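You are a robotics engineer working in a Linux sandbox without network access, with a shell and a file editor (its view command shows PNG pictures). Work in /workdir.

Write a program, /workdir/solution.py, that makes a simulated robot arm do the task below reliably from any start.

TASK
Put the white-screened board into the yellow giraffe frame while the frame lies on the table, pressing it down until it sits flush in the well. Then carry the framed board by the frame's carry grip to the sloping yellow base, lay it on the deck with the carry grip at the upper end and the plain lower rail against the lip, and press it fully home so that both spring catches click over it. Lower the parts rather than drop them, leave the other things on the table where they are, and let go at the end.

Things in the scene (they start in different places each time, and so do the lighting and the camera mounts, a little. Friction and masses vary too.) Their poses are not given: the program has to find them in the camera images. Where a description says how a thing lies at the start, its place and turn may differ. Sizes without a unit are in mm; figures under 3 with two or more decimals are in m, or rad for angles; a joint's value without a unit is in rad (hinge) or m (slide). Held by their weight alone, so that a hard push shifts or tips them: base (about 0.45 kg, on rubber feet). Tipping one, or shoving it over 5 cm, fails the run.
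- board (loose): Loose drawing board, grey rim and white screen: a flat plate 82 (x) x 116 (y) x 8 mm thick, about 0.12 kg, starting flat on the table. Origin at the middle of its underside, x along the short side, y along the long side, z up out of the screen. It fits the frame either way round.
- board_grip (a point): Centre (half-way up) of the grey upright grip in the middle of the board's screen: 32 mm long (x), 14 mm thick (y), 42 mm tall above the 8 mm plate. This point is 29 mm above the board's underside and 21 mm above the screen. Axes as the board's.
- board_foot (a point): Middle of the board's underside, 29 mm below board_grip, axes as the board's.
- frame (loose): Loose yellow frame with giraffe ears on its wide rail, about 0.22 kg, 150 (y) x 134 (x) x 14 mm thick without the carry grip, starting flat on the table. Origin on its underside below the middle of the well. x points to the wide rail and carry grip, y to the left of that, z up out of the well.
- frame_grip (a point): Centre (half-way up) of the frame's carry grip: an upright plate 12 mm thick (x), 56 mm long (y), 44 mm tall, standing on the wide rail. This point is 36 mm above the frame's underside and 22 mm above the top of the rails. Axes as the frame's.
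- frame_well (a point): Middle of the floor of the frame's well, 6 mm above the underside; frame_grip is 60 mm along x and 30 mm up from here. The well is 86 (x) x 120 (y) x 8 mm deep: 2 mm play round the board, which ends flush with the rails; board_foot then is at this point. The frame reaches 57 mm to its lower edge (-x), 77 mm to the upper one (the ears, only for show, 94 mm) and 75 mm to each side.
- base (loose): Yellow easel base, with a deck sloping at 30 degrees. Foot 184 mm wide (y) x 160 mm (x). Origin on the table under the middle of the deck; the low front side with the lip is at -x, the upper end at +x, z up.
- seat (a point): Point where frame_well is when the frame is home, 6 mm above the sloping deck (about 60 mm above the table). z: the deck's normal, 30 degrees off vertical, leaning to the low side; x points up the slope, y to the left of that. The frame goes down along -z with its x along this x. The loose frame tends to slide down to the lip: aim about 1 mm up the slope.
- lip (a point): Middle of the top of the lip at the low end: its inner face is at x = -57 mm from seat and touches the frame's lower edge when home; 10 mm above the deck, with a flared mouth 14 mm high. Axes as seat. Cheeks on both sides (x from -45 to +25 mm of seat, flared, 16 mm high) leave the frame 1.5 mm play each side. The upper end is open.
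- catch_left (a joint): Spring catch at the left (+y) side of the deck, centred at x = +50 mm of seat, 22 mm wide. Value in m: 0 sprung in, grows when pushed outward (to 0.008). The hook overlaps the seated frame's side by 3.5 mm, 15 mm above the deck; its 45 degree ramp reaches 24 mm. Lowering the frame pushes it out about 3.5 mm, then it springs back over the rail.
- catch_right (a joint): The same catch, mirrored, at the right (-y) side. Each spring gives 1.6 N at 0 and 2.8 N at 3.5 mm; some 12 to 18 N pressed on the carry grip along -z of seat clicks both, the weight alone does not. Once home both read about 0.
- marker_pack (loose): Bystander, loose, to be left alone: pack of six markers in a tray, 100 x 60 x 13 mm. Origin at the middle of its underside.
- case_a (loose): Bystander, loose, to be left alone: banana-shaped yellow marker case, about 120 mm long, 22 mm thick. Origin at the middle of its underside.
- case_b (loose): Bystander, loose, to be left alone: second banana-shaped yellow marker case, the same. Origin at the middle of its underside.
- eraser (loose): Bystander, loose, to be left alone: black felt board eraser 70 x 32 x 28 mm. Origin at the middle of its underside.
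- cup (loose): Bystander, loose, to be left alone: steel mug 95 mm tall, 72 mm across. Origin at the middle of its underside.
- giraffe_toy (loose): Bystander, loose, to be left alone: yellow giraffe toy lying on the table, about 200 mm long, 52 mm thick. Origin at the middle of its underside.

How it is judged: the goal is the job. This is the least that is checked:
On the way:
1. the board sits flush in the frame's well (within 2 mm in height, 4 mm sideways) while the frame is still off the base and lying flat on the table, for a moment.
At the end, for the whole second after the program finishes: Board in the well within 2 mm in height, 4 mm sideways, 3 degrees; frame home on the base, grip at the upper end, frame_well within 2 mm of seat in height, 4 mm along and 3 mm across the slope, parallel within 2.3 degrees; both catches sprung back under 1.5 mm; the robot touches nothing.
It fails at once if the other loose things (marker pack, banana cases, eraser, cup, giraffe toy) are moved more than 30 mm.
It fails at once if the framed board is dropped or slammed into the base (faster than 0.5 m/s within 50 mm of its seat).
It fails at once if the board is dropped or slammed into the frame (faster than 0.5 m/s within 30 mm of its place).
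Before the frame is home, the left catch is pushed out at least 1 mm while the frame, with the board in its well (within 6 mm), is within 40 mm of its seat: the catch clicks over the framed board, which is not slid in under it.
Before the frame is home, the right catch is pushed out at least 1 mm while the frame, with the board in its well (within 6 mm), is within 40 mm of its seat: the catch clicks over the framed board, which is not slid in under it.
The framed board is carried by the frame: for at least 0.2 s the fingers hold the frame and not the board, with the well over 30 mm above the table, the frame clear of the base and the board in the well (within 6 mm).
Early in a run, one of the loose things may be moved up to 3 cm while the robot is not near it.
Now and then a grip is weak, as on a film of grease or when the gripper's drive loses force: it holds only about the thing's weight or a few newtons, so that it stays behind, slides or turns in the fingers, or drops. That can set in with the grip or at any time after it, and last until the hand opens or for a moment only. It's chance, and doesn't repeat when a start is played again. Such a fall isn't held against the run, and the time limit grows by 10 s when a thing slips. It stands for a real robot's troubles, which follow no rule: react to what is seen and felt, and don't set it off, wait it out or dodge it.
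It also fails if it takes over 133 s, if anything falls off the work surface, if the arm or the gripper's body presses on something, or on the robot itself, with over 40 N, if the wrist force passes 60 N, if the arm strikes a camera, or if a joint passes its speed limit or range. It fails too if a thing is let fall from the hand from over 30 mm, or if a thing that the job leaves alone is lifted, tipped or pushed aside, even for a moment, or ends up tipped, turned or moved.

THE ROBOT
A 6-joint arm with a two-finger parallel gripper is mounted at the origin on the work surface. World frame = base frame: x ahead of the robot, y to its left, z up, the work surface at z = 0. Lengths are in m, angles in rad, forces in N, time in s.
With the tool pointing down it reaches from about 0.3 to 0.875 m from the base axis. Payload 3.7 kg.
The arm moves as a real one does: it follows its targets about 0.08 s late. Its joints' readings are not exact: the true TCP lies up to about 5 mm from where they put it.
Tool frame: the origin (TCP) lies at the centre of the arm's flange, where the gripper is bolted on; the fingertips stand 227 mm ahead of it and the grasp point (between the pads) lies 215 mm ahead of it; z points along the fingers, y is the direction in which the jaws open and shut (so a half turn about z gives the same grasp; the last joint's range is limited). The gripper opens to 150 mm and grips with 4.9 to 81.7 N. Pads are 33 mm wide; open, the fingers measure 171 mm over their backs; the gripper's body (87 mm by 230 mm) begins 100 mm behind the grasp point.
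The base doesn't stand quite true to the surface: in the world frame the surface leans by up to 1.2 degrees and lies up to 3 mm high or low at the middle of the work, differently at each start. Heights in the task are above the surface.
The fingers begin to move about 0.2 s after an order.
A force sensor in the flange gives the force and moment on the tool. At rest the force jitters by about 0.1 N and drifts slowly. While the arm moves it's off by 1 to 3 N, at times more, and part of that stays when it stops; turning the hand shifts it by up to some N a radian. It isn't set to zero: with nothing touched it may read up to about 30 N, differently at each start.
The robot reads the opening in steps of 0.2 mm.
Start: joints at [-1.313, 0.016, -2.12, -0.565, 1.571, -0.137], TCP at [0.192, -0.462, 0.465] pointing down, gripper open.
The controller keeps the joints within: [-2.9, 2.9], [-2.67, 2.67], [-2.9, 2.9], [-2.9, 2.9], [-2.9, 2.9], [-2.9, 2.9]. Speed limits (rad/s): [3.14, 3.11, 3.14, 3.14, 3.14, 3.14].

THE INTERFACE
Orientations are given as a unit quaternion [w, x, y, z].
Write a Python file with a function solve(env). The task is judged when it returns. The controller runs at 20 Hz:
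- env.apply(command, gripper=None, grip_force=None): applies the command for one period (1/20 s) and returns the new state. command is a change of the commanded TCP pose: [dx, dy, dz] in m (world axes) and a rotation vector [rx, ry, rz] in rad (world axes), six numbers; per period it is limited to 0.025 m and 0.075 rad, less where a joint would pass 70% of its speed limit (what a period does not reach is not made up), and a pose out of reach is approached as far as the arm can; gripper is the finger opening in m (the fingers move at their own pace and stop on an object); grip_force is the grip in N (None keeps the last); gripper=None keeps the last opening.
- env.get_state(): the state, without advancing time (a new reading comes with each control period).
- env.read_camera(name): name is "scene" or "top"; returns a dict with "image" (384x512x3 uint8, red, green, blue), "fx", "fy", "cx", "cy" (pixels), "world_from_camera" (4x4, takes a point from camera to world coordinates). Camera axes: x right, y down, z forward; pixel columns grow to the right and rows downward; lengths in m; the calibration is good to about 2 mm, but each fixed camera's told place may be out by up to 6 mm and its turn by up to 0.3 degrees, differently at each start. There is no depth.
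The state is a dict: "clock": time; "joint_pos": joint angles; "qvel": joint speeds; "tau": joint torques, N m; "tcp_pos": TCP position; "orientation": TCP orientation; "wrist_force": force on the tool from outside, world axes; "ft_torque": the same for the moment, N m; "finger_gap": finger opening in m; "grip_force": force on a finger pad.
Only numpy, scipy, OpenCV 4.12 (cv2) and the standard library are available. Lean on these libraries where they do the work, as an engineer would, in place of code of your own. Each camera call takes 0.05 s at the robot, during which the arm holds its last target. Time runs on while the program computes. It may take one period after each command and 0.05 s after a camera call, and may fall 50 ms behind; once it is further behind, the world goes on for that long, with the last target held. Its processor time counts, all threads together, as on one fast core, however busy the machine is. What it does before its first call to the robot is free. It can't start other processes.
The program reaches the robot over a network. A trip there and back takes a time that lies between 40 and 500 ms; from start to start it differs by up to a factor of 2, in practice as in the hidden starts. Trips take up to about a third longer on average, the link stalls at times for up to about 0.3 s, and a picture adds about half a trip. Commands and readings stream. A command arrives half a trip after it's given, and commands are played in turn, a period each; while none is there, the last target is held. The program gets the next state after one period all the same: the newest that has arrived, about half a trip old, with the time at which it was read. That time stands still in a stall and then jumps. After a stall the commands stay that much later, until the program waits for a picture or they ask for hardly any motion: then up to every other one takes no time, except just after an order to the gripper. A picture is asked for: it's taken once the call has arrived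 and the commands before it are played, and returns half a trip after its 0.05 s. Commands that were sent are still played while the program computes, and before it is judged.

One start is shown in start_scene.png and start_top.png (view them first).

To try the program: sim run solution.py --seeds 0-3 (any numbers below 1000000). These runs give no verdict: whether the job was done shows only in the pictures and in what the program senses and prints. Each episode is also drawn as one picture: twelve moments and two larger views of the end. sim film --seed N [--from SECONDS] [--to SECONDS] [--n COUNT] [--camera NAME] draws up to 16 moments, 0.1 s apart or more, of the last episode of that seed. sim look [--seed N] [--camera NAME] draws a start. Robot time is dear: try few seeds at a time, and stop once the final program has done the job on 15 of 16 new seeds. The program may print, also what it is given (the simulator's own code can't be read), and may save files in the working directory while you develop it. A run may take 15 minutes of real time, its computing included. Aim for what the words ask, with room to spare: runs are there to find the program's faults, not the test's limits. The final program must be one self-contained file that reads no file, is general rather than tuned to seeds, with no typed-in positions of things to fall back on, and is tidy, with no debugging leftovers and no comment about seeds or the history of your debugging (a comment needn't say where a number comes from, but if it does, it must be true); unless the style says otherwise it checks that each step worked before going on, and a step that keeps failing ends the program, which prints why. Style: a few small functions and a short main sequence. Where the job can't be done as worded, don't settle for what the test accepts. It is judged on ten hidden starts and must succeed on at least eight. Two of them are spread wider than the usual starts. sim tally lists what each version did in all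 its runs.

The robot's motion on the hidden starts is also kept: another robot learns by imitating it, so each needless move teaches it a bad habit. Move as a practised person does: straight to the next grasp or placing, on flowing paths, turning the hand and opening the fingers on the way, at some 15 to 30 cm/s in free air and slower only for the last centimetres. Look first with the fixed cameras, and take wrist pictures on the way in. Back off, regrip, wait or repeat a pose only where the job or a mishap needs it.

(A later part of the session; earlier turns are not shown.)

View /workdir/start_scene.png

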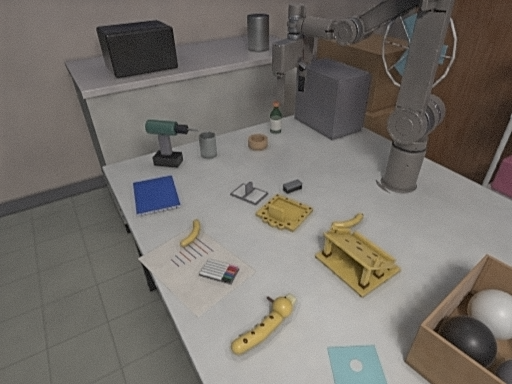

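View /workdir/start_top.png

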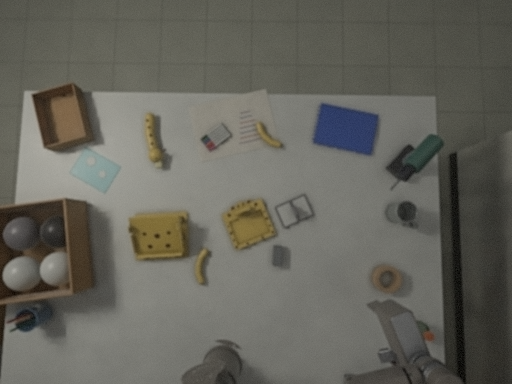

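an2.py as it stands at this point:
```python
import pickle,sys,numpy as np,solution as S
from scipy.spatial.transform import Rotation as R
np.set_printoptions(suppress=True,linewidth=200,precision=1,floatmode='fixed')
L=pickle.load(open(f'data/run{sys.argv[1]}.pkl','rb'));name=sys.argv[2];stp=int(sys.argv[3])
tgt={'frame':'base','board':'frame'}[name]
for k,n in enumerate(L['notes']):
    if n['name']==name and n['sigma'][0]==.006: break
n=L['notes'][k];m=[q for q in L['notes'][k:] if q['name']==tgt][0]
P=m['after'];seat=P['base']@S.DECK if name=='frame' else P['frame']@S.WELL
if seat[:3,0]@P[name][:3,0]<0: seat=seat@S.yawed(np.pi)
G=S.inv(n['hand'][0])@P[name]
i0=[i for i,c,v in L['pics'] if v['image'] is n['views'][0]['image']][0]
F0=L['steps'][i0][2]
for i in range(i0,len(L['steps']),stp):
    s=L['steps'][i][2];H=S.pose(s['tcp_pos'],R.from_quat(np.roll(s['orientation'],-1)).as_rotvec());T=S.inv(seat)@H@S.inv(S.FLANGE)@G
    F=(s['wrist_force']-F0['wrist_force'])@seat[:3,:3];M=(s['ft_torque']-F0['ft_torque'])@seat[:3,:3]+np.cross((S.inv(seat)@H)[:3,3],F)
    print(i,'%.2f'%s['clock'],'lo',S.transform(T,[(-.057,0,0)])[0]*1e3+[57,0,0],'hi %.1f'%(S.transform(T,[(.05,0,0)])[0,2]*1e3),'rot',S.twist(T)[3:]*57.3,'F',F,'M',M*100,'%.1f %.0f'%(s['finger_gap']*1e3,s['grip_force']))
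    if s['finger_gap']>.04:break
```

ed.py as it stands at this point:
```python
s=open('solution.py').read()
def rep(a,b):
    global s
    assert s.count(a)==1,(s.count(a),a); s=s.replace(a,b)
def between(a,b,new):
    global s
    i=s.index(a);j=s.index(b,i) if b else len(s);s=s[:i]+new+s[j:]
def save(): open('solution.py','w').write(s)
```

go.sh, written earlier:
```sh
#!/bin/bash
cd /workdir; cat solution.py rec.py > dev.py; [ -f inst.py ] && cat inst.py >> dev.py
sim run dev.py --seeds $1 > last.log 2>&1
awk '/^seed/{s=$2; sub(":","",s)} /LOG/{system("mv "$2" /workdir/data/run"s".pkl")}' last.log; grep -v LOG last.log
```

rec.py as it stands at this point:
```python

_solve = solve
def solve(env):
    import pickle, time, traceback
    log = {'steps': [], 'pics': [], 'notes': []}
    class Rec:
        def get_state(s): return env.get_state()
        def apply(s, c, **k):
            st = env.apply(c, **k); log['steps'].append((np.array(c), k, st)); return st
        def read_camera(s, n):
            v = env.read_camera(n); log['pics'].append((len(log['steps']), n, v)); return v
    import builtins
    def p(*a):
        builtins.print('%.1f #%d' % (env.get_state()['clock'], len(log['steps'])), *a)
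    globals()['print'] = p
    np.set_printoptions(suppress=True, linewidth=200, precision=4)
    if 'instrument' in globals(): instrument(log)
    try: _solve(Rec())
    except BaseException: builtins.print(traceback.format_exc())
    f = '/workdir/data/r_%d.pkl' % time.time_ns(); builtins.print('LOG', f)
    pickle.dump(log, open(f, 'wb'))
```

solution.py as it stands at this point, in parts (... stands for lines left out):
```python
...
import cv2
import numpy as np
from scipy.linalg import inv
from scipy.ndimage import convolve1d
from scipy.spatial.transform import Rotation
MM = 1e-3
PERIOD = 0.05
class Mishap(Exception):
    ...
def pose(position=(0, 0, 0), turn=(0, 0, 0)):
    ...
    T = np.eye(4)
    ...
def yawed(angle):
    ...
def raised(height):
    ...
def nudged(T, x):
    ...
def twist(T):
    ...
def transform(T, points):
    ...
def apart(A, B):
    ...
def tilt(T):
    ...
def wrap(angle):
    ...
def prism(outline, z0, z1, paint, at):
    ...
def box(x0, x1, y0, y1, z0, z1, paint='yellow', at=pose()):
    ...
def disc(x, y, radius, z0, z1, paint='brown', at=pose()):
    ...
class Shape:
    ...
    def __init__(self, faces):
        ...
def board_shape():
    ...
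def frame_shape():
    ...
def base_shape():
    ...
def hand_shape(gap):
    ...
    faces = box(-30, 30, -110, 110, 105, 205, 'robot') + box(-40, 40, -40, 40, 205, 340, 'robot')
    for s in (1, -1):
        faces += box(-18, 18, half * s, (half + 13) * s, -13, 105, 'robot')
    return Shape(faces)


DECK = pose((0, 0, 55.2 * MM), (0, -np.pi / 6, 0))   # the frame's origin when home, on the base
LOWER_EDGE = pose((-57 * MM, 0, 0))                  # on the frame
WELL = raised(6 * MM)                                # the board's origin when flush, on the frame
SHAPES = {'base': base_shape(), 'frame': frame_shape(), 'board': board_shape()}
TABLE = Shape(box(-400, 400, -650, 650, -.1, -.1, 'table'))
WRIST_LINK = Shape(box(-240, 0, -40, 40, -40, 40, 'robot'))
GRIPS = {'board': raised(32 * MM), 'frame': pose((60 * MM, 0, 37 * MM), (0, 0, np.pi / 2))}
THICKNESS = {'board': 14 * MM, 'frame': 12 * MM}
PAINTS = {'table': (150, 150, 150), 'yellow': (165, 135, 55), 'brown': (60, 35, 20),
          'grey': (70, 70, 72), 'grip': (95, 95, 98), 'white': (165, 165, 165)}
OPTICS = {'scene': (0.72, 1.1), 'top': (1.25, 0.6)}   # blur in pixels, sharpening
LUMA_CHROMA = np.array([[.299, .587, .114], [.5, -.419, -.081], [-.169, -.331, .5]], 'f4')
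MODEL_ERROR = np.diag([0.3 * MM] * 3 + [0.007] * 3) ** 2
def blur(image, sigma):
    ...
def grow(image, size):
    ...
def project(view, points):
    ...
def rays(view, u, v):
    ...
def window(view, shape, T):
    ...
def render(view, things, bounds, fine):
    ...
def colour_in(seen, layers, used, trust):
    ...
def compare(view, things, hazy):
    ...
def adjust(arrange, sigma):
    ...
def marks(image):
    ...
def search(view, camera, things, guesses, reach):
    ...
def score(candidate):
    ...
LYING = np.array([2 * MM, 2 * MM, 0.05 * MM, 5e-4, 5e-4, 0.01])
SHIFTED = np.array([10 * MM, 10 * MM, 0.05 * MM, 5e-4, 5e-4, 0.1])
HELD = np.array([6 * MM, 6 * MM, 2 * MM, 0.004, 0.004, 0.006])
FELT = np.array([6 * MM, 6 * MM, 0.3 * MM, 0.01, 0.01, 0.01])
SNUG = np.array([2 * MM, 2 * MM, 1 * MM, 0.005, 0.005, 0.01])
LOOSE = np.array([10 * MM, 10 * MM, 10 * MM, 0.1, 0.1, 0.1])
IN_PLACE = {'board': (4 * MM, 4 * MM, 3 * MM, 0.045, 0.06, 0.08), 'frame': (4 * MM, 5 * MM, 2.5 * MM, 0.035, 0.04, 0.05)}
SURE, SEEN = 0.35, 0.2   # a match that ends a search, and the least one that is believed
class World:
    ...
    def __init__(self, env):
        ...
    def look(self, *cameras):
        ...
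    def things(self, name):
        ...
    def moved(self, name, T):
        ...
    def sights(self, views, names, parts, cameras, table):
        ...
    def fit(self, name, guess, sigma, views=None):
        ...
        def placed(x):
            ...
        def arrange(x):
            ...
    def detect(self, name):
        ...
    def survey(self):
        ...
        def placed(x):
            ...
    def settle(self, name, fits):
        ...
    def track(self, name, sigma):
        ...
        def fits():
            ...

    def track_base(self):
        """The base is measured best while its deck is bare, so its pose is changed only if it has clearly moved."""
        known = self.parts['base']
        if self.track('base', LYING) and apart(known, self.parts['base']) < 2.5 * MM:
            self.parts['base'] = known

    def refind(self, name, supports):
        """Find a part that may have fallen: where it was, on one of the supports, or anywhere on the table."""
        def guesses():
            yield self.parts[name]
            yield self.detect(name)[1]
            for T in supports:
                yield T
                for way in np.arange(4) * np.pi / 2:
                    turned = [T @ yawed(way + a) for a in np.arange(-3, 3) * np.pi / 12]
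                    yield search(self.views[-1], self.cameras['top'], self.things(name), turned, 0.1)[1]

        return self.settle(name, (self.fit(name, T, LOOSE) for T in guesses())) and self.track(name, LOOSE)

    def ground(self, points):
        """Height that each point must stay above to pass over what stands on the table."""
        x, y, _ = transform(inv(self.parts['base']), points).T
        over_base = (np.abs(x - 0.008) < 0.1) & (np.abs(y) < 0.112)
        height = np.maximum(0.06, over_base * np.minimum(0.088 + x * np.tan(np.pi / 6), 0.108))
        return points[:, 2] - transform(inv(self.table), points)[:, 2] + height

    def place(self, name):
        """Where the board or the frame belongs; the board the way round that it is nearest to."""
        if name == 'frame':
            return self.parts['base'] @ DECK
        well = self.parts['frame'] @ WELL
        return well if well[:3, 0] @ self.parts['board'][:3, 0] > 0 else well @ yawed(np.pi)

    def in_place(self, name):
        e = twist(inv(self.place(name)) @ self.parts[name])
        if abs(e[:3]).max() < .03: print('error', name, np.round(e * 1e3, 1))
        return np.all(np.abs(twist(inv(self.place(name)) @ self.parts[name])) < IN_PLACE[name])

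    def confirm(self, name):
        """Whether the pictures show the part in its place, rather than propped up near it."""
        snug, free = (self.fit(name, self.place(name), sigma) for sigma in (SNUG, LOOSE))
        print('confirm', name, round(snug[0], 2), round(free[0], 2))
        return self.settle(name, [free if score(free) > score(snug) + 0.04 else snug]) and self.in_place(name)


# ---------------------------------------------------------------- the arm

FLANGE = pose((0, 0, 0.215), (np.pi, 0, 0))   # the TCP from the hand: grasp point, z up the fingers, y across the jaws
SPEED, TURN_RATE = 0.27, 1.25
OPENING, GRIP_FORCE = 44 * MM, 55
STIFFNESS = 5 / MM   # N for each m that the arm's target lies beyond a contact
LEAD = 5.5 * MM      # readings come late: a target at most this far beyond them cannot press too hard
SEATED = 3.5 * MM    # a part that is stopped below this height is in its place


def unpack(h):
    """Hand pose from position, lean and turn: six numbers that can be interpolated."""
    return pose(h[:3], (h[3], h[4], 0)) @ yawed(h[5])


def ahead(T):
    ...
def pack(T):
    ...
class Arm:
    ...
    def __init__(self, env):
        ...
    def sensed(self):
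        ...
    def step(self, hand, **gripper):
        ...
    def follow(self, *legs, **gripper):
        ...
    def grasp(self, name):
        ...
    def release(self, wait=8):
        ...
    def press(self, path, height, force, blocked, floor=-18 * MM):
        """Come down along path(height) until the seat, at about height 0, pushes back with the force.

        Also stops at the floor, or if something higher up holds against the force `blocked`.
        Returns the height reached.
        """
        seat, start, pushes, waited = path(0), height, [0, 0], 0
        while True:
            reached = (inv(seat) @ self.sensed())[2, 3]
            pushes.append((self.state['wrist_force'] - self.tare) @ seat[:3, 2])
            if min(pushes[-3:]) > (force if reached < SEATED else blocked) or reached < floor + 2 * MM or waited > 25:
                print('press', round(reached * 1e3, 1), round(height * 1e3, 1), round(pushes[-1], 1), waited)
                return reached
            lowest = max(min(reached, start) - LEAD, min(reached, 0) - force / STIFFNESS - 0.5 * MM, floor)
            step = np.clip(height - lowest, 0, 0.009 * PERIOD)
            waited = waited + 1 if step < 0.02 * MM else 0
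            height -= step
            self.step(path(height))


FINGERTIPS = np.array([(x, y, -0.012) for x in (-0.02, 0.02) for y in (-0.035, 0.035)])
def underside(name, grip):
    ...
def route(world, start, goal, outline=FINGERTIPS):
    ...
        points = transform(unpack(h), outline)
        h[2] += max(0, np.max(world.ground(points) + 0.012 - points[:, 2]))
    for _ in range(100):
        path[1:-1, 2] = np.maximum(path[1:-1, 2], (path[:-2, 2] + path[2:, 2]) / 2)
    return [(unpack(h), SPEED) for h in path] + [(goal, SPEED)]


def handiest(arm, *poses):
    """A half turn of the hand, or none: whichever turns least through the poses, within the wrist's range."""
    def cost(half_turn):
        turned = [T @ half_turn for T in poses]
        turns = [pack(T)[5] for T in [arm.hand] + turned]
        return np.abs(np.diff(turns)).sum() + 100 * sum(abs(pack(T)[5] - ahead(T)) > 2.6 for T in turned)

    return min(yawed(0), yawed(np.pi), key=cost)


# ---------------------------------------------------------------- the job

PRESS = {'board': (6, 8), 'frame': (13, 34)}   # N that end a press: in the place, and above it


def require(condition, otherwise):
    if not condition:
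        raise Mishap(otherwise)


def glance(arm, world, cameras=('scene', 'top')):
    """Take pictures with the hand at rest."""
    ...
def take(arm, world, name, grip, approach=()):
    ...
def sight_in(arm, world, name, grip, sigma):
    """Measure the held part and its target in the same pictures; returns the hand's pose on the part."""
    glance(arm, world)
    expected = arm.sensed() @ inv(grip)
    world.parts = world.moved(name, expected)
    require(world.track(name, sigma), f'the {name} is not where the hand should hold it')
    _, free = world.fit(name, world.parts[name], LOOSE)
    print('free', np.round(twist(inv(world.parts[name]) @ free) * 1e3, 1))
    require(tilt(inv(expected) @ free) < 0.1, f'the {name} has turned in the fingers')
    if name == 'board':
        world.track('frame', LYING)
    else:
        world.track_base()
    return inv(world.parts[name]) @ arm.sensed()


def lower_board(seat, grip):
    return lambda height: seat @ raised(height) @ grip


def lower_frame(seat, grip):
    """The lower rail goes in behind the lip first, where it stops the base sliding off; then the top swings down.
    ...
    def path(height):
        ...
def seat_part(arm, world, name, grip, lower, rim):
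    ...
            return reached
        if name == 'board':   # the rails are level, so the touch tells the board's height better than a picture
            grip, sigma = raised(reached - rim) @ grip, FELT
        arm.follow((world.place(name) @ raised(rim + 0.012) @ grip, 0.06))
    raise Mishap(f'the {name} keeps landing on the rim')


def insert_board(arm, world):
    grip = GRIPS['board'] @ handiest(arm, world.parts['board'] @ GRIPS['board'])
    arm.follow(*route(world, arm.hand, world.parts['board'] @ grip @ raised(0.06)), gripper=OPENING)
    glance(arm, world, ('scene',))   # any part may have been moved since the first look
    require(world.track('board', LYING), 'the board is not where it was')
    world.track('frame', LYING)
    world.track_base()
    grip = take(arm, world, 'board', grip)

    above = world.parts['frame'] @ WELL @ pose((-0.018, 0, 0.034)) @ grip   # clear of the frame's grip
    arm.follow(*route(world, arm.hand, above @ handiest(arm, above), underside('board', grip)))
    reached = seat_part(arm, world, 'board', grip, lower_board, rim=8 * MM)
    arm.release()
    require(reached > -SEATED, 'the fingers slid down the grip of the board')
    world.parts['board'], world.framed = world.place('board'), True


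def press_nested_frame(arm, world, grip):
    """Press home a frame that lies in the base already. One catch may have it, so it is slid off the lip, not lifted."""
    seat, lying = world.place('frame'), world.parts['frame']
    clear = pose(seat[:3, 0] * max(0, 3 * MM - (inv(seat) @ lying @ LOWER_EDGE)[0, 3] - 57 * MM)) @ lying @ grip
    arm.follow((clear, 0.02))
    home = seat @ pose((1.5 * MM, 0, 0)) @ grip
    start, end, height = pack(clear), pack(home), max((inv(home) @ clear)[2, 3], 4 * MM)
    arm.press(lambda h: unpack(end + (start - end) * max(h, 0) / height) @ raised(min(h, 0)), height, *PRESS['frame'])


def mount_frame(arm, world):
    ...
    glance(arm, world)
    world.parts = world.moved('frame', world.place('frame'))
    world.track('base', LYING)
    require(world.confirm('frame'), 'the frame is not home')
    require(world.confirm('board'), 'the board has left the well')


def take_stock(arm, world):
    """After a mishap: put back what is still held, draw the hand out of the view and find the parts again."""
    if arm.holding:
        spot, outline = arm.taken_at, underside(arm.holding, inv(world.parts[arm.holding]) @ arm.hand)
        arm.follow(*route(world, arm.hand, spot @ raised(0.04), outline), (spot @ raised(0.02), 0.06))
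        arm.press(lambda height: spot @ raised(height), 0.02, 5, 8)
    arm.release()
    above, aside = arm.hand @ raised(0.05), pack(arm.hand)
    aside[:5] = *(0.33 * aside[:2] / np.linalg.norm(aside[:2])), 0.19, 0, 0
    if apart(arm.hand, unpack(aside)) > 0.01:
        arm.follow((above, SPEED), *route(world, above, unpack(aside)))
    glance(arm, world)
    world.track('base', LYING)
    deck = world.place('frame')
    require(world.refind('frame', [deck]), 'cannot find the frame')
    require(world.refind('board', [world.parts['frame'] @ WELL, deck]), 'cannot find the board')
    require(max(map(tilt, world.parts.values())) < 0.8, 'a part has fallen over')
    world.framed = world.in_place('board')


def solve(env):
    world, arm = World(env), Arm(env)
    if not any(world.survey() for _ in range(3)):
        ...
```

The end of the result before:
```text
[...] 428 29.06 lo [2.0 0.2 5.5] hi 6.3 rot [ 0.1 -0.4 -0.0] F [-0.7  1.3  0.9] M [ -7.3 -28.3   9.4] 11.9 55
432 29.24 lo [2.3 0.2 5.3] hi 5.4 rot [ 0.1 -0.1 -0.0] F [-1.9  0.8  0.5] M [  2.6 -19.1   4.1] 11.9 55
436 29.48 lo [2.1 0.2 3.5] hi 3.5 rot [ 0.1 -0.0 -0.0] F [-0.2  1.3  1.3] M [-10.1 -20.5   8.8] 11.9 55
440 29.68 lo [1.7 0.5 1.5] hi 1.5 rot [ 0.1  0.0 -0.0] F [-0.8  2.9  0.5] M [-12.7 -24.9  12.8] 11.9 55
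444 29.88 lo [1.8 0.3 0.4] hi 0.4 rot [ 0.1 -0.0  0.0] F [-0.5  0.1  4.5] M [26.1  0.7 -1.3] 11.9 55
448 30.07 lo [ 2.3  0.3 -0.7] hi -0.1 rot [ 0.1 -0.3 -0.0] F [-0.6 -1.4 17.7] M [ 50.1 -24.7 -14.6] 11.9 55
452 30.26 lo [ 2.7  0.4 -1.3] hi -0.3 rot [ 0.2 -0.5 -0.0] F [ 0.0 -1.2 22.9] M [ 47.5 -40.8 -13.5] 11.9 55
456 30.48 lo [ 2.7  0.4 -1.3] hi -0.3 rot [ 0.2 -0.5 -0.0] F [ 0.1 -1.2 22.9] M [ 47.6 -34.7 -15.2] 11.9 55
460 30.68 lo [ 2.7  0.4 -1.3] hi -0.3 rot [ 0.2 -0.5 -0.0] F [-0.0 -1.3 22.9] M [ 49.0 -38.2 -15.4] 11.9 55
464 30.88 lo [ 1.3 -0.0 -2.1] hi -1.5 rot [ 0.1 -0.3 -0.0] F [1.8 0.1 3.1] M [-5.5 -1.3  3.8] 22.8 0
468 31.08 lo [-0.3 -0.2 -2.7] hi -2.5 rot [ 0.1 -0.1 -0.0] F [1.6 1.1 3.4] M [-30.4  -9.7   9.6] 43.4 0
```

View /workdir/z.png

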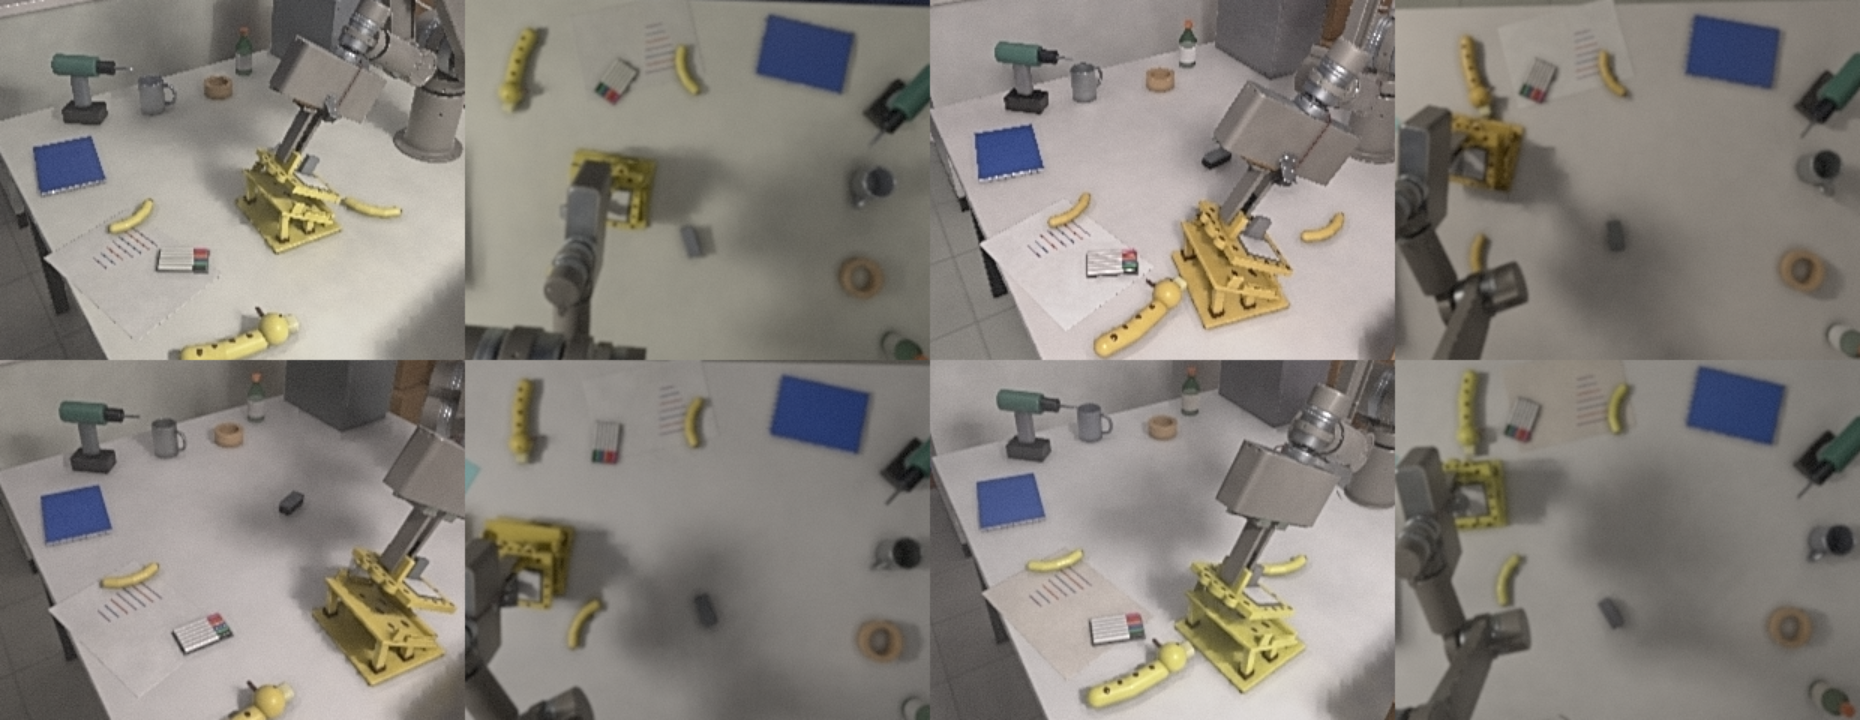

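```bash
cd /workdir && export OMP_NUM_THREADS=1 OPENBLAS_NUM_THREADS=1; python3 - <<'E'
import pickle,numpy as np,solution as S
np.set_printoptions(suppress=True,linewidth=200,precision=1)
for s in [0,1,2,3,4,6,7,8,9,10]:
    L=pickle.load(open(f'data/run{s}.pkl','rb'))
    for n in L['notes']:
        if n['sigma'][0]==.006:
            g=S.inv(n['after'][n['name']])@n['hand'][0]
            print(s,n['name'],(g-S.GRIPS[n['name']])[:3,3]*1e3,'moved',S.twist(S.inv(n['parts'][n['name']])@n['after'][n['name']])[:3]*1e3)
E
```

```text
0 board [-0.5  3.2  0. ] moved [ 0.6 -3.2 -0. ]
0 frame [-2.2 -1.1  1.2] moved [ 2.2  1.2 -1.3]
1 board [1.8 0.  0.1] moved [-1.9  0.  -0.1]
1 frame [-2.3 -5.   1.3] moved [ 2.3  5.  -1.4]
2 board [-0.4  4.8  1.9] moved [ 0.5 -4.6 -1.9]
2 frame [-0.9  7.5  3.9] moved [ 0.9 -7.4 -4. ]
3 board [-0.4 -2.8  1.5] moved [ 0.4  2.7 -1.5]
3 frame [-4.   3.1  4. ] moved [ 4.1 -3.1 -4.1]
3 board [62.1  0.6 84.8] moved [-1.  -1.3  1.3]
4 board [-0.6 -1.1 -0.1] moved [0.5 1.  0.1]
4 frame [ 2.2  3.2 -0.8] moved [-2.2 -3.1  0.7]
4 board [62.2  5.9 84.8] moved [-0.2 -0.4  1.1]
6 board [-6.   4.9 -0.2] moved [ 5.7 -4.8  1.1]
6 frame [-2.7  9.7  2. ] moved [ 2.8 -9.  -1.1]
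7 board [-2.2 -0.9  3. ] moved [ 1.7  0.9 -2.5]
7 frame [ 2.  -0.2 -0.3] moved [-1.6  0.6  0.8]
8 board [-10.7  -2.3   2.3] moved [10.3  2.2 -1.9]
8 board [-8.4 -4.9 -0.9] moved [-2.2  2.5 -0. ]
8 frame [-4.  -2.2  5.9] moved [ 4.2  2.  -5.3]
9 board [1.1 3.6 0.2] moved [-1.5 -4.2  0.7]
9 frame [ 0.6 -0.7  6.2] moved [-0.5  0.2 -5.1]
10 board [-1.1 -0.6  0.3] moved [0.6 0.3 0.5]
10 frame [-4.6  2.7  1.1] moved [ 4.8 -2.  -0.4]
```

```bash
cd /workdir && export OMP_NUM_THREADS=1 OPENBLAS_NUM_THREADS=1; for s in 0 1 2 3 4 6 7 9 10; do echo == $s; python3 an2.py $s board 1 | awk '{l[NR]=$0} END{for(i=NR-24;i<=NR-8;i+=4)print l[i]}'; done; echo; python3 an2.py 8 board 5
```

```text
== 0
156 12.14 lo [ 0.3 -0.2  6.0] hi 6.1 rot [-0.0 -0.1 -0.0] F [ 0.5 -0.0 -0.6] M [ 2.8 12.6  0.4] 14.0 30
160 12.32 lo [ 0.5 -0.4  5.2] hi 5.4 rot [-0.0 -0.1  0.0] F [ 0.4  0.9 -0.2] M [-18.6   6.3  -0.1] 14.0 30
164 12.53 lo [ 0.3 -0.2  2.5] hi 2.6 rot [-0.0 -0.1 -0.0] F [0.8 0.7 0.0] M [-14.7  18.2  -0.8] 14.0 30
168 12.73 lo [ 0.7 -0.4  0.5] hi 0.8 rot [-0.0 -0.1  0.0] F [-0.6  1.5  5.9] M [22.9 -4.5  6.6] 14.0 30
172 12.93 lo [ 0.9 -0.7  0.5] hi 0.8 rot [-0.1 -0.2  0.0] F [-1.1  2.3  9.4] M [25.6  6.8  4.0] 14.0 30
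== 1
174 13.45 lo [-0.3  0.0  5.6] hi 5.5 rot [ 0.0  0.1 -0.0] F [-0.4  0.6  0.8] M [-15.5  -0.5  -0.0] 14.0 30
178 13.70 lo [-0.2  0.0  4.2] hi 4.1 rot [-0.0  0.1 -0.0] F [0.2 0.4 0.1] M [-10.0   7.0  -0.8] 14.0 30
182 13.88 lo [-0.1  0.0  2.4] hi 2.4 rot [ 0.0  0.0 -0.0] F [ 0.2  0.1 -0.1] M [-2.9  4.4 -0.5] 14.0 30
186 14.07 lo [-0.1 -0.0  0.4] hi 0.3 rot [ 0.0  0.0 -0.0] F [0.6 0.3 0.4] M [-6.5 14.7 -1.9] 14.0 30
190 14.29 lo [-1.8 -0.5  0.3] hi -0.3 rot [-0.1  0.3 -0.0] F [ 5.4  1.8 19.2] M [ 16.5 -15.0  -0.8] 14.0 30
== 2
184 12.85 lo [-0.2  0.1  3.1] hi 3.0 rot [0.0 0.1 0.0] F [0.4 0.0 1.0] M [ 4.8 -2.7  2.1] 13.8 30
188 13.04 lo [-0.2  0.1  1.4] hi 1.3 rot [0.0 0.1 0.0] F [ 0.8 -0.4  0.3] M [11.2  7.3  1.0] 13.8 30
192 13.25 lo [ 0.5 -0.9  0.8] hi 0.9 rot [-0.2 -0.1  0.0] F [-1.5  2.1 12.8] M [ 57.5 -32.5  11.4] 14.0 30
196 13.43 lo [ 0.8 -1.4  0.7] hi 0.9 rot [-0.2 -0.1  0.0] F [-2.0  2.5 15.7] M [ 72.5 -36.9   7.4] 14.0 30
200 13.64 lo [ 0.8 -1.4  0.7] hi 0.9 rot [-0.2 -0.1  0.0] F [-1.8  2.5 15.6] M [ 71.3 -31.2   6.5] 14.0 30
== 3
204 15.76 lo [-1.0 -0.1 -1.3] hi -1.6 rot [-0.0  0.2  0.0] F [0.6 0.6 4.2] M [-20.3 -12.8   4.3] 13.8 30
208 16.00 lo [-1.0 -0.1 -1.4] hi -1.7 rot [-0.0  0.2  0.0] F [0.6 1.5 6.7] M [-33.6 -13.9   6.3] 13.8 30
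212 16.20 lo [-1.0 -0.1 -1.4] hi -1.7 rot [-0.0  0.2  0.0] F [0.8 1.8 7.8] M [-39.4 -11.1   6.3] 13.8 30
216 16.40 lo [-1.1 -0.2 -1.4] hi -1.8 rot [-0.0  0.2  0.0] F [1.1 1.8 8.6] M [-49.4 -14.0   7.1] 13.8 30
220 16.57 lo [-1.1 -0.2 -1.4] hi -1.8 rot [-0.0  0.2  0.0] F [1.3 1.4 8.7] M [-40.9  -9.2   7.0] 13.8 30
== 4
446 30.18 lo [-0.4  0.1  2.1] hi 2.0 rot [0.0 0.1 0.0] F [0.4 1.2 2.5] M [-31.8  -9.0   5.4] 14.0 30
450 30.40 lo [-1.0  0.2  1.9] hi 1.5 rot [0.0 0.2 0.0] F [1.8 0.3 7.4] M [-58.8 -26.8   8.5] 14.0 30
454 30.57 lo [-1.7  0.4  1.6] hi 1.0 rot [0.1 0.3 0.0] F [ 2.2  1.1 12.0] M [-70.1 -32.1  10.7] 14.0 30
458 30.80 lo [-2.4  0.4  1.2] hi 0.5 rot [0.1 0.4 0.0] F [ 2.9  0.3 16.0] M [-73.3 -30.9   9.2] 14.2 30
462 30.99 lo [-2.4  0.4  1.2] hi 0.5 rot [0.1 0.4 0.0] F [ 3.0  0.3 16.0] M [-72.5 -31.9  11.5] 14.2 30
== 6
181 13.88 lo [-0.6 -0.1  2.5] hi 2.3 rot [-0.0  0.1  0.0] F [-1.3 -0.8  0.1] M [ 18.8 -32.4   1.8] 13.8 55
185 14.06 lo [-0.4 -0.3  1.1] hi 0.9 rot [-0.0  0.1  0.0] F [-1.7  0.3  5.0] M [ 48.2 -39.3   6.7] 13.8 55
189 14.28 lo [ 0.1 -1.1  0.7] hi 0.7 rot [-0.2 -0.0  0.0] F [-1.6  2.4 12.6] M [ 92.5 -32.8   2.6] 13.8 55
193 14.46 lo [ 0.1 -1.1  0.7] hi 0.8 rot [-0.2 -0.0  0.0] F [-1.1  2.4 12.4] M [ 92.4 -23.9   3.3] 13.8 55
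197 14.68 lo [ 0.1 -1.1  0.7] hi 0.8 rot [-0.2 -0.0  0.0] F [-1.4  2.4 12.6] M [ 92.8 -30.8   3.0] 13.8 55
== 7
172 13.89 lo [-0.2  0.0  0.2] hi 0.1 rot [ 0.0  0.0 -0.0] F [0.1 0.6 0.6] M [-18.8   5.4   0.0] 13.8 55
176 14.10 lo [-0.8  0.7 -0.2] hi -0.5 rot [ 0.1  0.1 -0.0] F [ 1.9 -1.1  9.5] M [-66.9  32.0   8.5] 13.8 55
180 14.29 lo [-0.8  0.8 -0.2] hi -0.5 rot [ 0.1  0.2 -0.0] F [ 1.9 -0.9  9.0] M [-69.4  36.6   9.5] 13.8 55
184 14.50 lo [-0.8  0.8 -0.2] hi -0.5 rot [ 0.1  0.2 -0.0] F [ 2.1 -1.0  9.0] M [-69.8  40.9   8.4] 13.8 55
188 14.69 lo [-1.0  0.9 -0.2] hi -0.6 rot [0.2 0.2 0.0] F [ 2.6 -1.4 10.2] M [-69.3  44.9  11.8] 13.8 55
== 9
301 23.96 lo [-0.6 -0.1  1.2] hi 1.0 rot [-0.0  0.1 -0.0] F [0.8 1.1 1.8] M [ 6.6 -7.4 -0.6] 13.8 55
305 24.14 lo [-0.6 -0.9  0.5] hi 0.3 rot [-0.1  0.1  0.0] F [ 0.4  3.5 11.6] M [ 65.4 -50.4   5.3] 13.8 55
309 24.34 lo [-0.6 -1.2  0.3] hi 0.2 rot [-0.2  0.1  0.0] F [ 0.6  3.6 12.4] M [ 70.8 -49.1   4.9] 13.8 55
313 24.55 lo [-0.6 -1.2  0.3] hi 0.2 rot [-0.2  0.1  0.0] F [ 0.7  3.6 12.3] M [ 70.8 -47.4   7.0] 13.8 55
317 24.75 lo [-0.6 -1.2  0.3] hi 0.2 rot [-0.2  0.1  0.0] F [ 0.8  3.6 12.7] M [ 72.1 -44.0   6.3] 13.8 55
== 10
214 15.92 lo [-0.4 -0.1 -3.3] hi -3.4 rot [0.0 0.1 0.0] F [ 0.3 -1.0  4.4] M [ 1.0 11.0 -0.3] 13.8 55
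218 16.11 lo [-0.4 -0.1 -3.3] hi -3.4 rot [0.0 0.1 0.0] F [-0.4  0.8  7.0] M [ 6.7 16.7 -1.0] 13.8 55
222 16.32 lo [-0.1 -0.6 -3.4] hi -3.5 rot [-0.1  0.0  0.0] F [-1.4  2.8 11.9] M [12.8 23.4 -2.9] 13.8 55
226 16.52 lo [-0.1 -0.6 -3.4] hi -3.5 rot [-0.1  0.0  0.0] F [-1.4  2.9 12.0] M [ 8.6 22.0 -4.4] 13.8 55
230 16.69 lo [-0.1 -0.6 -3.4] hi -3.5 rot [-0.1  0.0  0.0] F [-1.4  3.0 12.1] M [ 4.9 22.8 -1.9] 13.8 55

162 13.78 lo [29.2  2.2 32.6] hi 32.8 rot [ 0.0 -0.1  0.2] F [0.0 0.0 0.0] M [0.0 0.0 0.0] 13.8 55
167 14.32 lo [29.2  2.2 32.7] hi 32.8 rot [ 0.0 -0.1  0.2] F [-0.2  0.0  0.0] M [-2.1 -3.9 -0.4] 13.8 55
172 14.57 lo [29.2  2.2 32.7] hi 32.8 rot [ 0.0 -0.1  0.2] F [-0.3 -0.0  0.0] M [-1.4 -5.1 -2.0] 13.8 55
177 14.75 lo [29.2  2.4 32.7] hi 32.8 rot [ 0.0 -0.1  0.2] F [ 0.1 -0.0 -0.3] M [-2.1  3.2 -0.9] 13.8 55
182 15.07 lo [ 7.7  0.7 22.3] hi 22.3 rot [0.0 0.0 0.1] F [-0.2  0.3  0.3] M [-9.7  2.0  0.4] 13.8 55
187 15.31 lo [-0.4 -0.1 13.1] hi 13.0 rot [-0.0  0.0  0.0] F [-0.3 -1.0  0.1] M [24.6 -3.4 -2.2] 13.8 55
192 15.57 lo [-0.4  0.3 10.8] hi 10.7 rot [0.0 0.0 0.0] F [-0.2 -0.3  0.1] M [ 6.2 -5.8 -1.3] 13.8 55
197 15.80 lo [-0.5  0.1  8.5] hi 8.4 rot [0.0 0.0 0.0] F [-0.1 -0.2  0.3] M [ 5.1 -3.2  0.4] 13.8 55
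202 16.07 lo [-0.5 -0.0  6.0] hi 5.9 rot [0.0 0.1 0.0] F [0.2 0.0 0.0] M [-1.8  0.3  0.2] 13.8 55
207 16.31 lo [-0.3  0.3  5.2] hi 5.2 rot [0.1 0.0 0.0] F [ 0.2 -1.2  3.0] M [26.2 15.5  0.6] 13.8 55
212 16.53 lo [0.1 1.8 4.7] hi 4.7 rot [ 0.3 -0.0 -0.0] F [-0.3 -3.6 13.1] M [79.1 14.7  3.0] 13.8 55
217 16.82 lo [0.4 3.3 4.0] hi 4.1 rot [ 0.6 -0.1 -0.0] F [-0.6 -6.1 21.8] M [129.4  19.8   4.0] 13.8 55
222 17.07 lo [0.5 3.8 3.8] hi 3.9 rot [ 0.6 -0.1 -0.0] F [-0.8 -6.7 24.0] M [138.4  17.8   4.6] 13.8 56
227 18.94 lo [-0.2 -0.0 17.1] hi 17.0 rot [ 0.0  0.1 -0.0] F [-0.0 -0.4 -0.4] M [10.5  0.8  0.8] 13.8 55
232 19.36 lo [-0.2  0.0 17.1] hi 17.0 rot [ 0.0  0.1 -0.0] F [-0.0 -0.5 -0.7] M [13.6 -0.0 -0.7] 13.8 55
237 19.62 lo [-0.2  0.0 17.1] hi 17.0 rot [ 0.0  0.1 -0.0] F [-0.1 -0.5 -0.4] M [13.4 -2.4 -1.4] 13.8 55
242 19.84 lo [-0.1  0.1 17.2] hi 17.1 rot [0.1 0.0 0.0] F [-0.2 -0.6 -0.1] M [18.6 -1.3  0.0] 13.8 55
247 20.11 lo [ 1.0 -2.7 10.1] hi 9.8 rot [0.2 0.2 0.1] F [ 0.2 -0.5  0.6] M [ 8.5  6.4 -0.5] 13.8 55
252 20.35 lo [ 1.3 -2.6  8.0] hi 7.6 rot [0.2 0.2 0.1] F [ 0.3 -0.3  0.2] M [ 4.5  9.0 -2.1] 13.8 55
257 20.60 lo [ 1.3 -2.4  6.3] hi 5.9 rot [0.2 0.2 0.1] F [ 0.3 -0.4  0.1] M [ 7.2  6.9 -0.8] 13.8 55
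262 20.84 lo [ 1.3 -2.5  4.0] hi 3.6 rot [0.2 0.2 0.1] F [-0.0 -0.7  0.6] M [16.3 -1.6 -1.1] 13.8 55
267 21.10 lo [ 1.3 -2.5  2.6] hi 2.2 rot [0.2 0.2 0.1] F [ 0.1 -1.1  0.8] M [25.1  0.2 -1.9] 13.8 55
272 21.35 lo [ 1.3 -2.6  0.5] hi 0.2 rot [0.2 0.2 0.1] F [-0.0 -0.5 -0.0] M [11.9 -0.1  0.8] 13.8 55
277 21.60 lo [ 1.4 -2.2 -1.3] hi -1.6 rot [0.3 0.2 0.1] F [ 0.2 -1.9  6.5] M [-30.7   2.0  -3.5] 13.8 55
282 21.86 lo [ 1.6 -1.3 -1.5] hi -1.8 rot [0.4 0.1 0.1] F [-0.0 -3.9 13.8] M [-69.8   8.1  -0.9] 13.8 55
287 22.11 lo [ 1.9 -0.3 -1.9] hi -2.1 rot [0.6 0.1 0.1] F [-0.5 -5.8 22.6] M [-107.5   19.0   -1.5] 13.8 56
292 22.37 lo [ 1.9 -0.3 -1.9] hi -2.1 rot [0.6 0.1 0.1] F [-0.3 -5.7 22.6] M [-106.6   22.3   -0.5] 13.8 56
297 22.62 lo [ 1.5 -1.9 -4.0] hi -4.3 rot [0.3 0.2 0.1] F [ 0.5 -0.3  1.9] M [ 3.2 13.2  0.1] 34.5 0
302 22.87 lo [ 1.2 -3.4 -4.6] hi -5.1 rot [0.1 0.2 0.1] F [ 0.7 -0.3  1.1] M [ 5.6 15.1  1.3] 43.9 0
```

```bash
cd /workdir && cp solution.py v_swing.py && python3 - <<'E'
from ed import *
import ed
between("    def confirm(self, name):","# ---------------------------------------------------------------- the arm",'''    def prefer(self, name, rest, sigma):
        """Take a part to lie at about a pose of rest, unless the pictures clearly show it propped up."""
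        snug, free = self.fit(name, rest, sigma), self.fit(name, rest, LOOSE)
        print('confirm', name, round(snug[0], 2), round(free[0], 2))
        return self.settle(name, [free if score(free) > score(snug) + 0.04 else snug])

    def confirm(self, name):
        """Whether the pictures show the part in its place."""
        return self.prefer(name, self.place(name), SNUG) and self.in_place(name)


''')
between("    def refind(self, name, supports):","    def ground(",'''    def refind(self, name, supports):
        """Find a part that may have fallen: where it was, on one of the supports, or anywhere on the table."""
        def guesses():
            yield self.parts[name]
            yield self.detect(name)[1]
            for T in supports:
                yield T
                for way in np.arange(4) * np.pi / 2:
                    turned = [T @ yawed(way + a) for a in np.arange(-3, 3) * np.pi / 12]
                    yield search(self.views[-1], self.cameras['top'], self.things(name), turned, 0.1)[1]

        if not (self.settle(name, (self.fit(name, T, LOOSE) for T in guesses())) and self.track(name, LOOSE)):
            return False
        found = inv(self.table) @ self.parts[name]
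        if apart(self.place(name), self.parts[name]) < 8 * MM and tilt(inv(self.place(name)) @ self.parts[name]) < 0.12:
            self.prefer(name, self.place(name), SNUG)
        elif found[2, 3] < 6 * MM and tilt(found) < 0.12:
            self.prefer(name, self.table @ pose((*found[:2, 3], 0), (0, 0, pack(found)[5])), LYING)
        return True

''')
rep('''LEAD = 5.5 * MM      # readings come late: a target at most this far beyond them cannot press too hard
SEATED = 3.5 * MM    # a part that is stopped below this height is in its place
''','''SEATED = 6 * MM      # a part that is stopped above this height is not in its place
''')
rep('''            lowest = max(min(reached, start) - LEAD, min(reached, 0) - force / STIFFNESS - 0.5 * MM, floor)
''','''            lead = np.interp(reached / MM, (4, 16), (3.8, 5.5)) * MM   # readings come late: stay close to them
            lowest = max(min(reached, start) - lead, min(reached, 0) - force / STIFFNESS - 0.5 * MM, floor)
''')
rep("tilt(inv(expected) @ free) < 0.1,","tilt(inv(expected) @ free) < 0.14,")
between("def lower_board(seat, grip):","def insert_board",'''def lower(arm, name, path, rim):
    """Bring the held part to just above the rim of its place and press it in; returns the height reached."""
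    arm.follow((path(rim + 0.012), 0.15), (path(rim + 0.004), 0.05))
    return arm.press(path, rim + 0.004, *PRESS[name])


def seat_board(arm, world, grip):
    """Press the held board into the well; if it lands on the rails, back off and aim again."""
    sigma, rails = HELD, 8 * MM
    for _ in range(3):
        grip = sight_in(arm, world, 'board', grip, sigma)
        well = world.place('board')
        reached = lower(arm, 'board', lambda height: well @ raised(height) @ grip, rails)
        if abs(reached) < 2.5 * MM:
            return
        if reached < SEATED:   # the touch leaves a doubt
            glance(arm, world, ('scene',))
            if world.confirm('board'):
                return
        if reached < 0:
            arm.release()
            raise Mishap('the fingers slid down the grip of the board')
        grip, sigma = raised(reached - rails) @ grip, FELT   # the touch tells the height better than a picture
        arm.follow((well @ raised(rails + 0.012) @ grip, 0.06))
    raise Mishap('the board keeps landing on the rails')


''')
rep('''    reached = seat_part(arm, world, 'board', grip, lower_board, rim=8 * MM)
    arm.release()
    require(reached > -SEATED, 'the fingers slid down the grip of the board')
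''','''    seat_board(arm, world, grip)
    arm.release()
''')
between("def press_nested_frame","def take_stock",'''def descent(seat, grip):
    """The hand's path for mounting the frame, by the height above the seat.

    It runs plumb past the catches, so that the push bears on the base's feet rather than sliding it,
    clears the lip, and ends against it.
    """
    def path(height):
        up_slope = np.interp(height / MM, (-3, 10, 60), (-3.5, 8, 37)) * MM
        return seat @ pose((up_slope, 0, height)) @ grip

    return path


def seat_frame(arm, world, grip):
    """Press the held frame in past the catches; if it lands on the base's sides, back off and aim again."""
    for _ in range(3):
        grip = sight_in(arm, world, 'frame', grip, HELD)
        path = descent(world.place('frame'), grip)
        if lower(arm, 'frame', path, 22 * MM) < SEATED:
            return
        arm.follow((path(HOVER), 0.06))
    raise Mishap('the frame keeps landing on the sides of the base')


def press_nested_frame(arm, world, grip):
    """Press home a frame that lies in the base already. One catch may have it, so it is slid off the lip, not lifted."""
    seat, lying = world.place('frame'), world.parts['frame']
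    clear = pose(seat[:3, 0] * max(0, 6 * MM - (inv(seat) @ lying)[0, 3])) @ lying @ grip
    arm.follow((clear, 0.02))
    home = seat @ grip
    start, end, height = pack(clear), pack(home), max((inv(home) @ clear)[2, 3], 6 * MM)
    arm.press(lambda h: unpack(end + (start - end) * max(h, 0) / height) @ raised(min(h, 0)), height, *PRESS['frame'])


def mount_frame(arm, world):
    frame, seat = world.parts['frame'], world.place('frame')
    nested = np.all(np.abs(twist(inv(seat) @ frame)) < (15 * MM, 4 * MM, 12 * MM, 0.15, 0.15, 0.06))
    grip = GRIPS['frame'] @ handiest(arm, frame @ GRIPS['frame'], seat @ GRIPS['frame'])
    grip = take(arm, world, 'frame', grip, route(world, arm.hand, frame @ grip @ raised(0.04)))
    if nested:
        press_nested_frame(arm, world, grip)
    else:
        arm.follow(*route(world, arm.hand, descent(seat, grip)(HOVER), underside('frame', grip)))
        seat_frame(arm, world, grip)
    arm.release()
    arm.follow(*withdrawal(arm.hand))

    glance(arm, world)
    world.parts = world.moved('frame', world.place('frame'))
    world.track('base', LYING)
    require(world.confirm('frame'), 'the frame is not home')
    require(world.confirm('board'), 'the board has left the well')


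''')
rep('''    above, aside = arm.hand @ raised(0.05), pack(arm.hand)
''','''    away, aside = withdrawal(arm.hand), pack(arm.hand)
''')
rep("arm.follow((above, SPEED), *route(world, above, unpack(aside)))","arm.follow(*away, *route(world, away[-1][0], unpack(aside)))")
rep('''    world.framed = world.in_place('board')
''','''    world.framed = world.in_place('board')
    for name in ['frame'] if world.framed else ['board']:   # the jaws will square up a part that leans too far
        hand = pack(world.parts[name] @ GRIPS[name])
        hand[3:5] *= STEEPEST / max(tilt(world.parts[name]), STEEPEST)
        world.parts = world.moved(name, unpack(hand) @ inv(GRIPS[name]))
''')
rep('''def handiest(''','''def withdrawal(hand):
    """Waypoints off a grip: back along the fingers, then straight up."""
    clear = hand @ raised(0.035)
    return [(clear, 0.2), (raised(0.045) @ clear, 0.2)]


def handiest(''')
rep('''   # N that end a press: in the place, and above it
''','''   # N that end a press: in the place, and above it
HOVER = 46 * MM                                # above the seat, where the carried frame is measured
STEEPEST = 0.58                                # leaning the hand further could fold the wrist onto the forearm
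''')
rep("LOWER_EDGE = pose((-57 * MM, 0, 0))                  # on the frame\n","")
save()
E
cat > inst.py <<'E'

def instrument(log):
    tr, ft = World.track, World.fit
    last = []
    def fit(self, *a, **k):
        r = ft(self, *a, **k); last.append(round(float(r[0]), 2)); return r
    def track(self, name, sigma):
        known = self.parts[name]; del last[:]
        snap = dict(views=self.views, parts=dict(self.parts), cameras=self.cameras, table=self.table, hand=[T for _, T in self.robot], gap=log['steps'][-1][2]['finger_gap'], framed=self.framed, name=name, sigma=sigma)
        r = tr(self, name, sigma); snap['after'] = dict(self.parts); log['notes'].append(snap)
        print('  track', name, last, np.round(twist(inv(known) @ self.parts[name]) * 1e3, 1)); return r
    World.track, World.fit = track, fit
E
sed -i "s|    pickle.dump(log, open(f, 'wb'))|    [v.pop('marks', 0) for n in log['notes'] for v in n['views']]\n    Q = np.array([s[2]['joint_pos'] for s in log['steps']]); F = np.array([s[2]['wrist_force'] for s in log['steps']])\n    builtins.print('qmin', Q.min(0)[2:4], 'peak', np.linalg.norm(F - F[0], axis=1).max())\n    pickle.dump(log, open(f, 'wb'))|" rec.py
./go.sh 5,8,130
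```

```text
seed 5: ran (31.39 s, 2.19 s of it while the program computed)
  peaks (forces smoothed over 0.04 s; joint_speed as a share of its limit): {'wrist_N': 26.61, 'joint_speed': 0.4}
  printed:
    1.9 #0 survey [0.64 0.69 0.66 0.59 0.44 0.65] [0.0011 0.0137 0.0053] 7.239290077579517
    4.6 #41   track board [0.63] [-0.5  0.1  0.  -0.   0.   0.8]
    4.8 #41   track frame [0.67, 0.7] [ 14.8 -17.9  -0.    0.    0.   -0.2]
    4.8 #41   track base [0.65] [ 0.3  0.1 -0.   0.  -0.   0.5]
    10.8 #139   track board [0.67] [-0.4  1.8 -2.5  0.4  0.4 -4. ]
    10.8 #139 free [ 0.7  0.3 -1.   0.2 -0.6 -6.6]
    11.0 #139   track frame [0.64] [-0.3 -0.2 -0.   0.   0.   0.9]
    14.3 #206 press -0.2 -1.9 6.7 1
    21.4 #324   track frame [0.49] [ 3.9  0.5  1.1 -2.5 -1.6 -5.5]
    21.6 #324 free [ 0.4  0.2  0.2  0.2 -6.2 -5.8]
    21.8 #324   track base [0.63] [ 0.3  0.2 -0.   0.  -0.   0.2]
    26.7 #423 press 0.9 -2.8 17.7 1
    29.3 #450   track base [0.61] [-0.1 -0.2 -0.   0.  -0.1 -0.4]
    29.6 #450 confirm frame 0.41 0.42
    29.6 #450 error frame [ 0.6  0.7  0.3  2.1 -1.4 -0.9]
    29.9 #450 confirm board 0.4 0.4
    29.9 #450 error board [ 1.1 -0.6  1.3  4.4  1.  -7.7]
    29.9 #450 Done: the framed board is home on the base.
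    qmin [-2.4626 -2.1603] peak 27.30893199305663
seed 8: ran (37.16 s, 4.19 s of it while the program computed)
  peaks (forces smoothed over 0.04 s; joint_speed as a share of its limit): {'wrist_N': 17.78, 'joint_speed': 0.5}
  printed:
    2.9 #0 survey [0.56 0.49 0.6  0.62 0.45 0.56] [ 0.0006 -0.0066  0.0047] 2.0089973061681268
    7.3 #67   track board [0.17, 0.17, 0.55] [-16.   -6.8   0.1   0.    0.   -4.8]
    7.3 #67   track frame [0.45] [-0.   0.2 -0.   0.   0.   2.3]
    7.4 #67   track base [0.46] [ 0.3  1.  -0.  -0.  -0.  -0.3]
    14.2 #164   track board [0.42, 0.42] [10.5  2.5  0.4 -1.5  0.4 -0.6]
    14.4 #164 free [ -0.4   0.1   0.2 -11.1   4.4  -0.3]
    14.4 #164   track frame [0.42] [ 0.3 -0.   0.   0.  -0.  -3. ]
    18.5 #247 press -1.2 -2.9 10.1 0
    26.3 #360   track frame [0.32, 0.04, 0.32] [ 4.4  1.4 -4.5  0.8 -2.6 -1.5]
    26.5 #360 free [ 0.1  0.1  0.1  3.2 -6.5 -1.8]
    26.7 #360   track base [0.42] [ 0.1  0.  -0.  -0.  -0.   2.9]
    31.3 #452 press 5.9 2.0 17.4 0
    34.8 #479   track base [0.4, 0.37] [-0.7 -5.8 -0.   0.   0.  -0.3]
    35.4 #479 confirm frame 0.38 0.38
    35.4 #479 error frame [ 1.   3.5 -0.3 -0.9  1.2 -6.6]
    35.6 #479 confirm board 0.44 0.41
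    35.6 #479 error board [  0.9  -1.4   1.2   5.3  -1.6 -10.6]
    35.6 #479 Done: the framed board is home on the base.
    qmin [-2.7159 -2.4667] peak 18.424981509430054
seed 130: stopped at 16.29 s: the program stopped with an error, or used up its computing time (16.29 s, 12.37 s of it while the program computed)
  peaks (forces smoothed over 0.04 s; joint_speed as a share of its limit): {'wrist_N': 0.03, 'joint_speed': 0.0}
  printed:
    Traceback (most recent call last):
      File "/workdir/dev.py", line 871, in solve
        builtins.print('qmin', Q.min(0)[2:4], 'peak', np.linalg.norm(F - F[0], axis=1).max())
                               ~~~~~^^^
    ValueError: zero-size array to reduction operation minimum which has no identity
    4.7 #0 survey [0.43 0.48 0.01 0.62 0.46 0.21] [0.0014 0.0057 0.0051] 6.168470091340744
    10.3 #0 survey [0.45 0.5  0.02 0.62 0.46 0.22] [0.0015 0.0057 0.0051] 6.3680742013748235
    16.1 #0 survey [0.44 0.49 0.02 0.62 0.46 0.22] [0.0014 0.0054 0.0055] 6.33335607912973
    16.1 #0 Stopped: cannot find the board, the frame and the base in both pictures.
seed 5 drawn, picture: /workdir/pics/film_29_5.png
seed 8 drawn, picture: /workdir/pics/film_29_8.png
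3 run
mv: cannot stat '/workdir/data/r_1799221641947863232.pkl': No such file or directory
```

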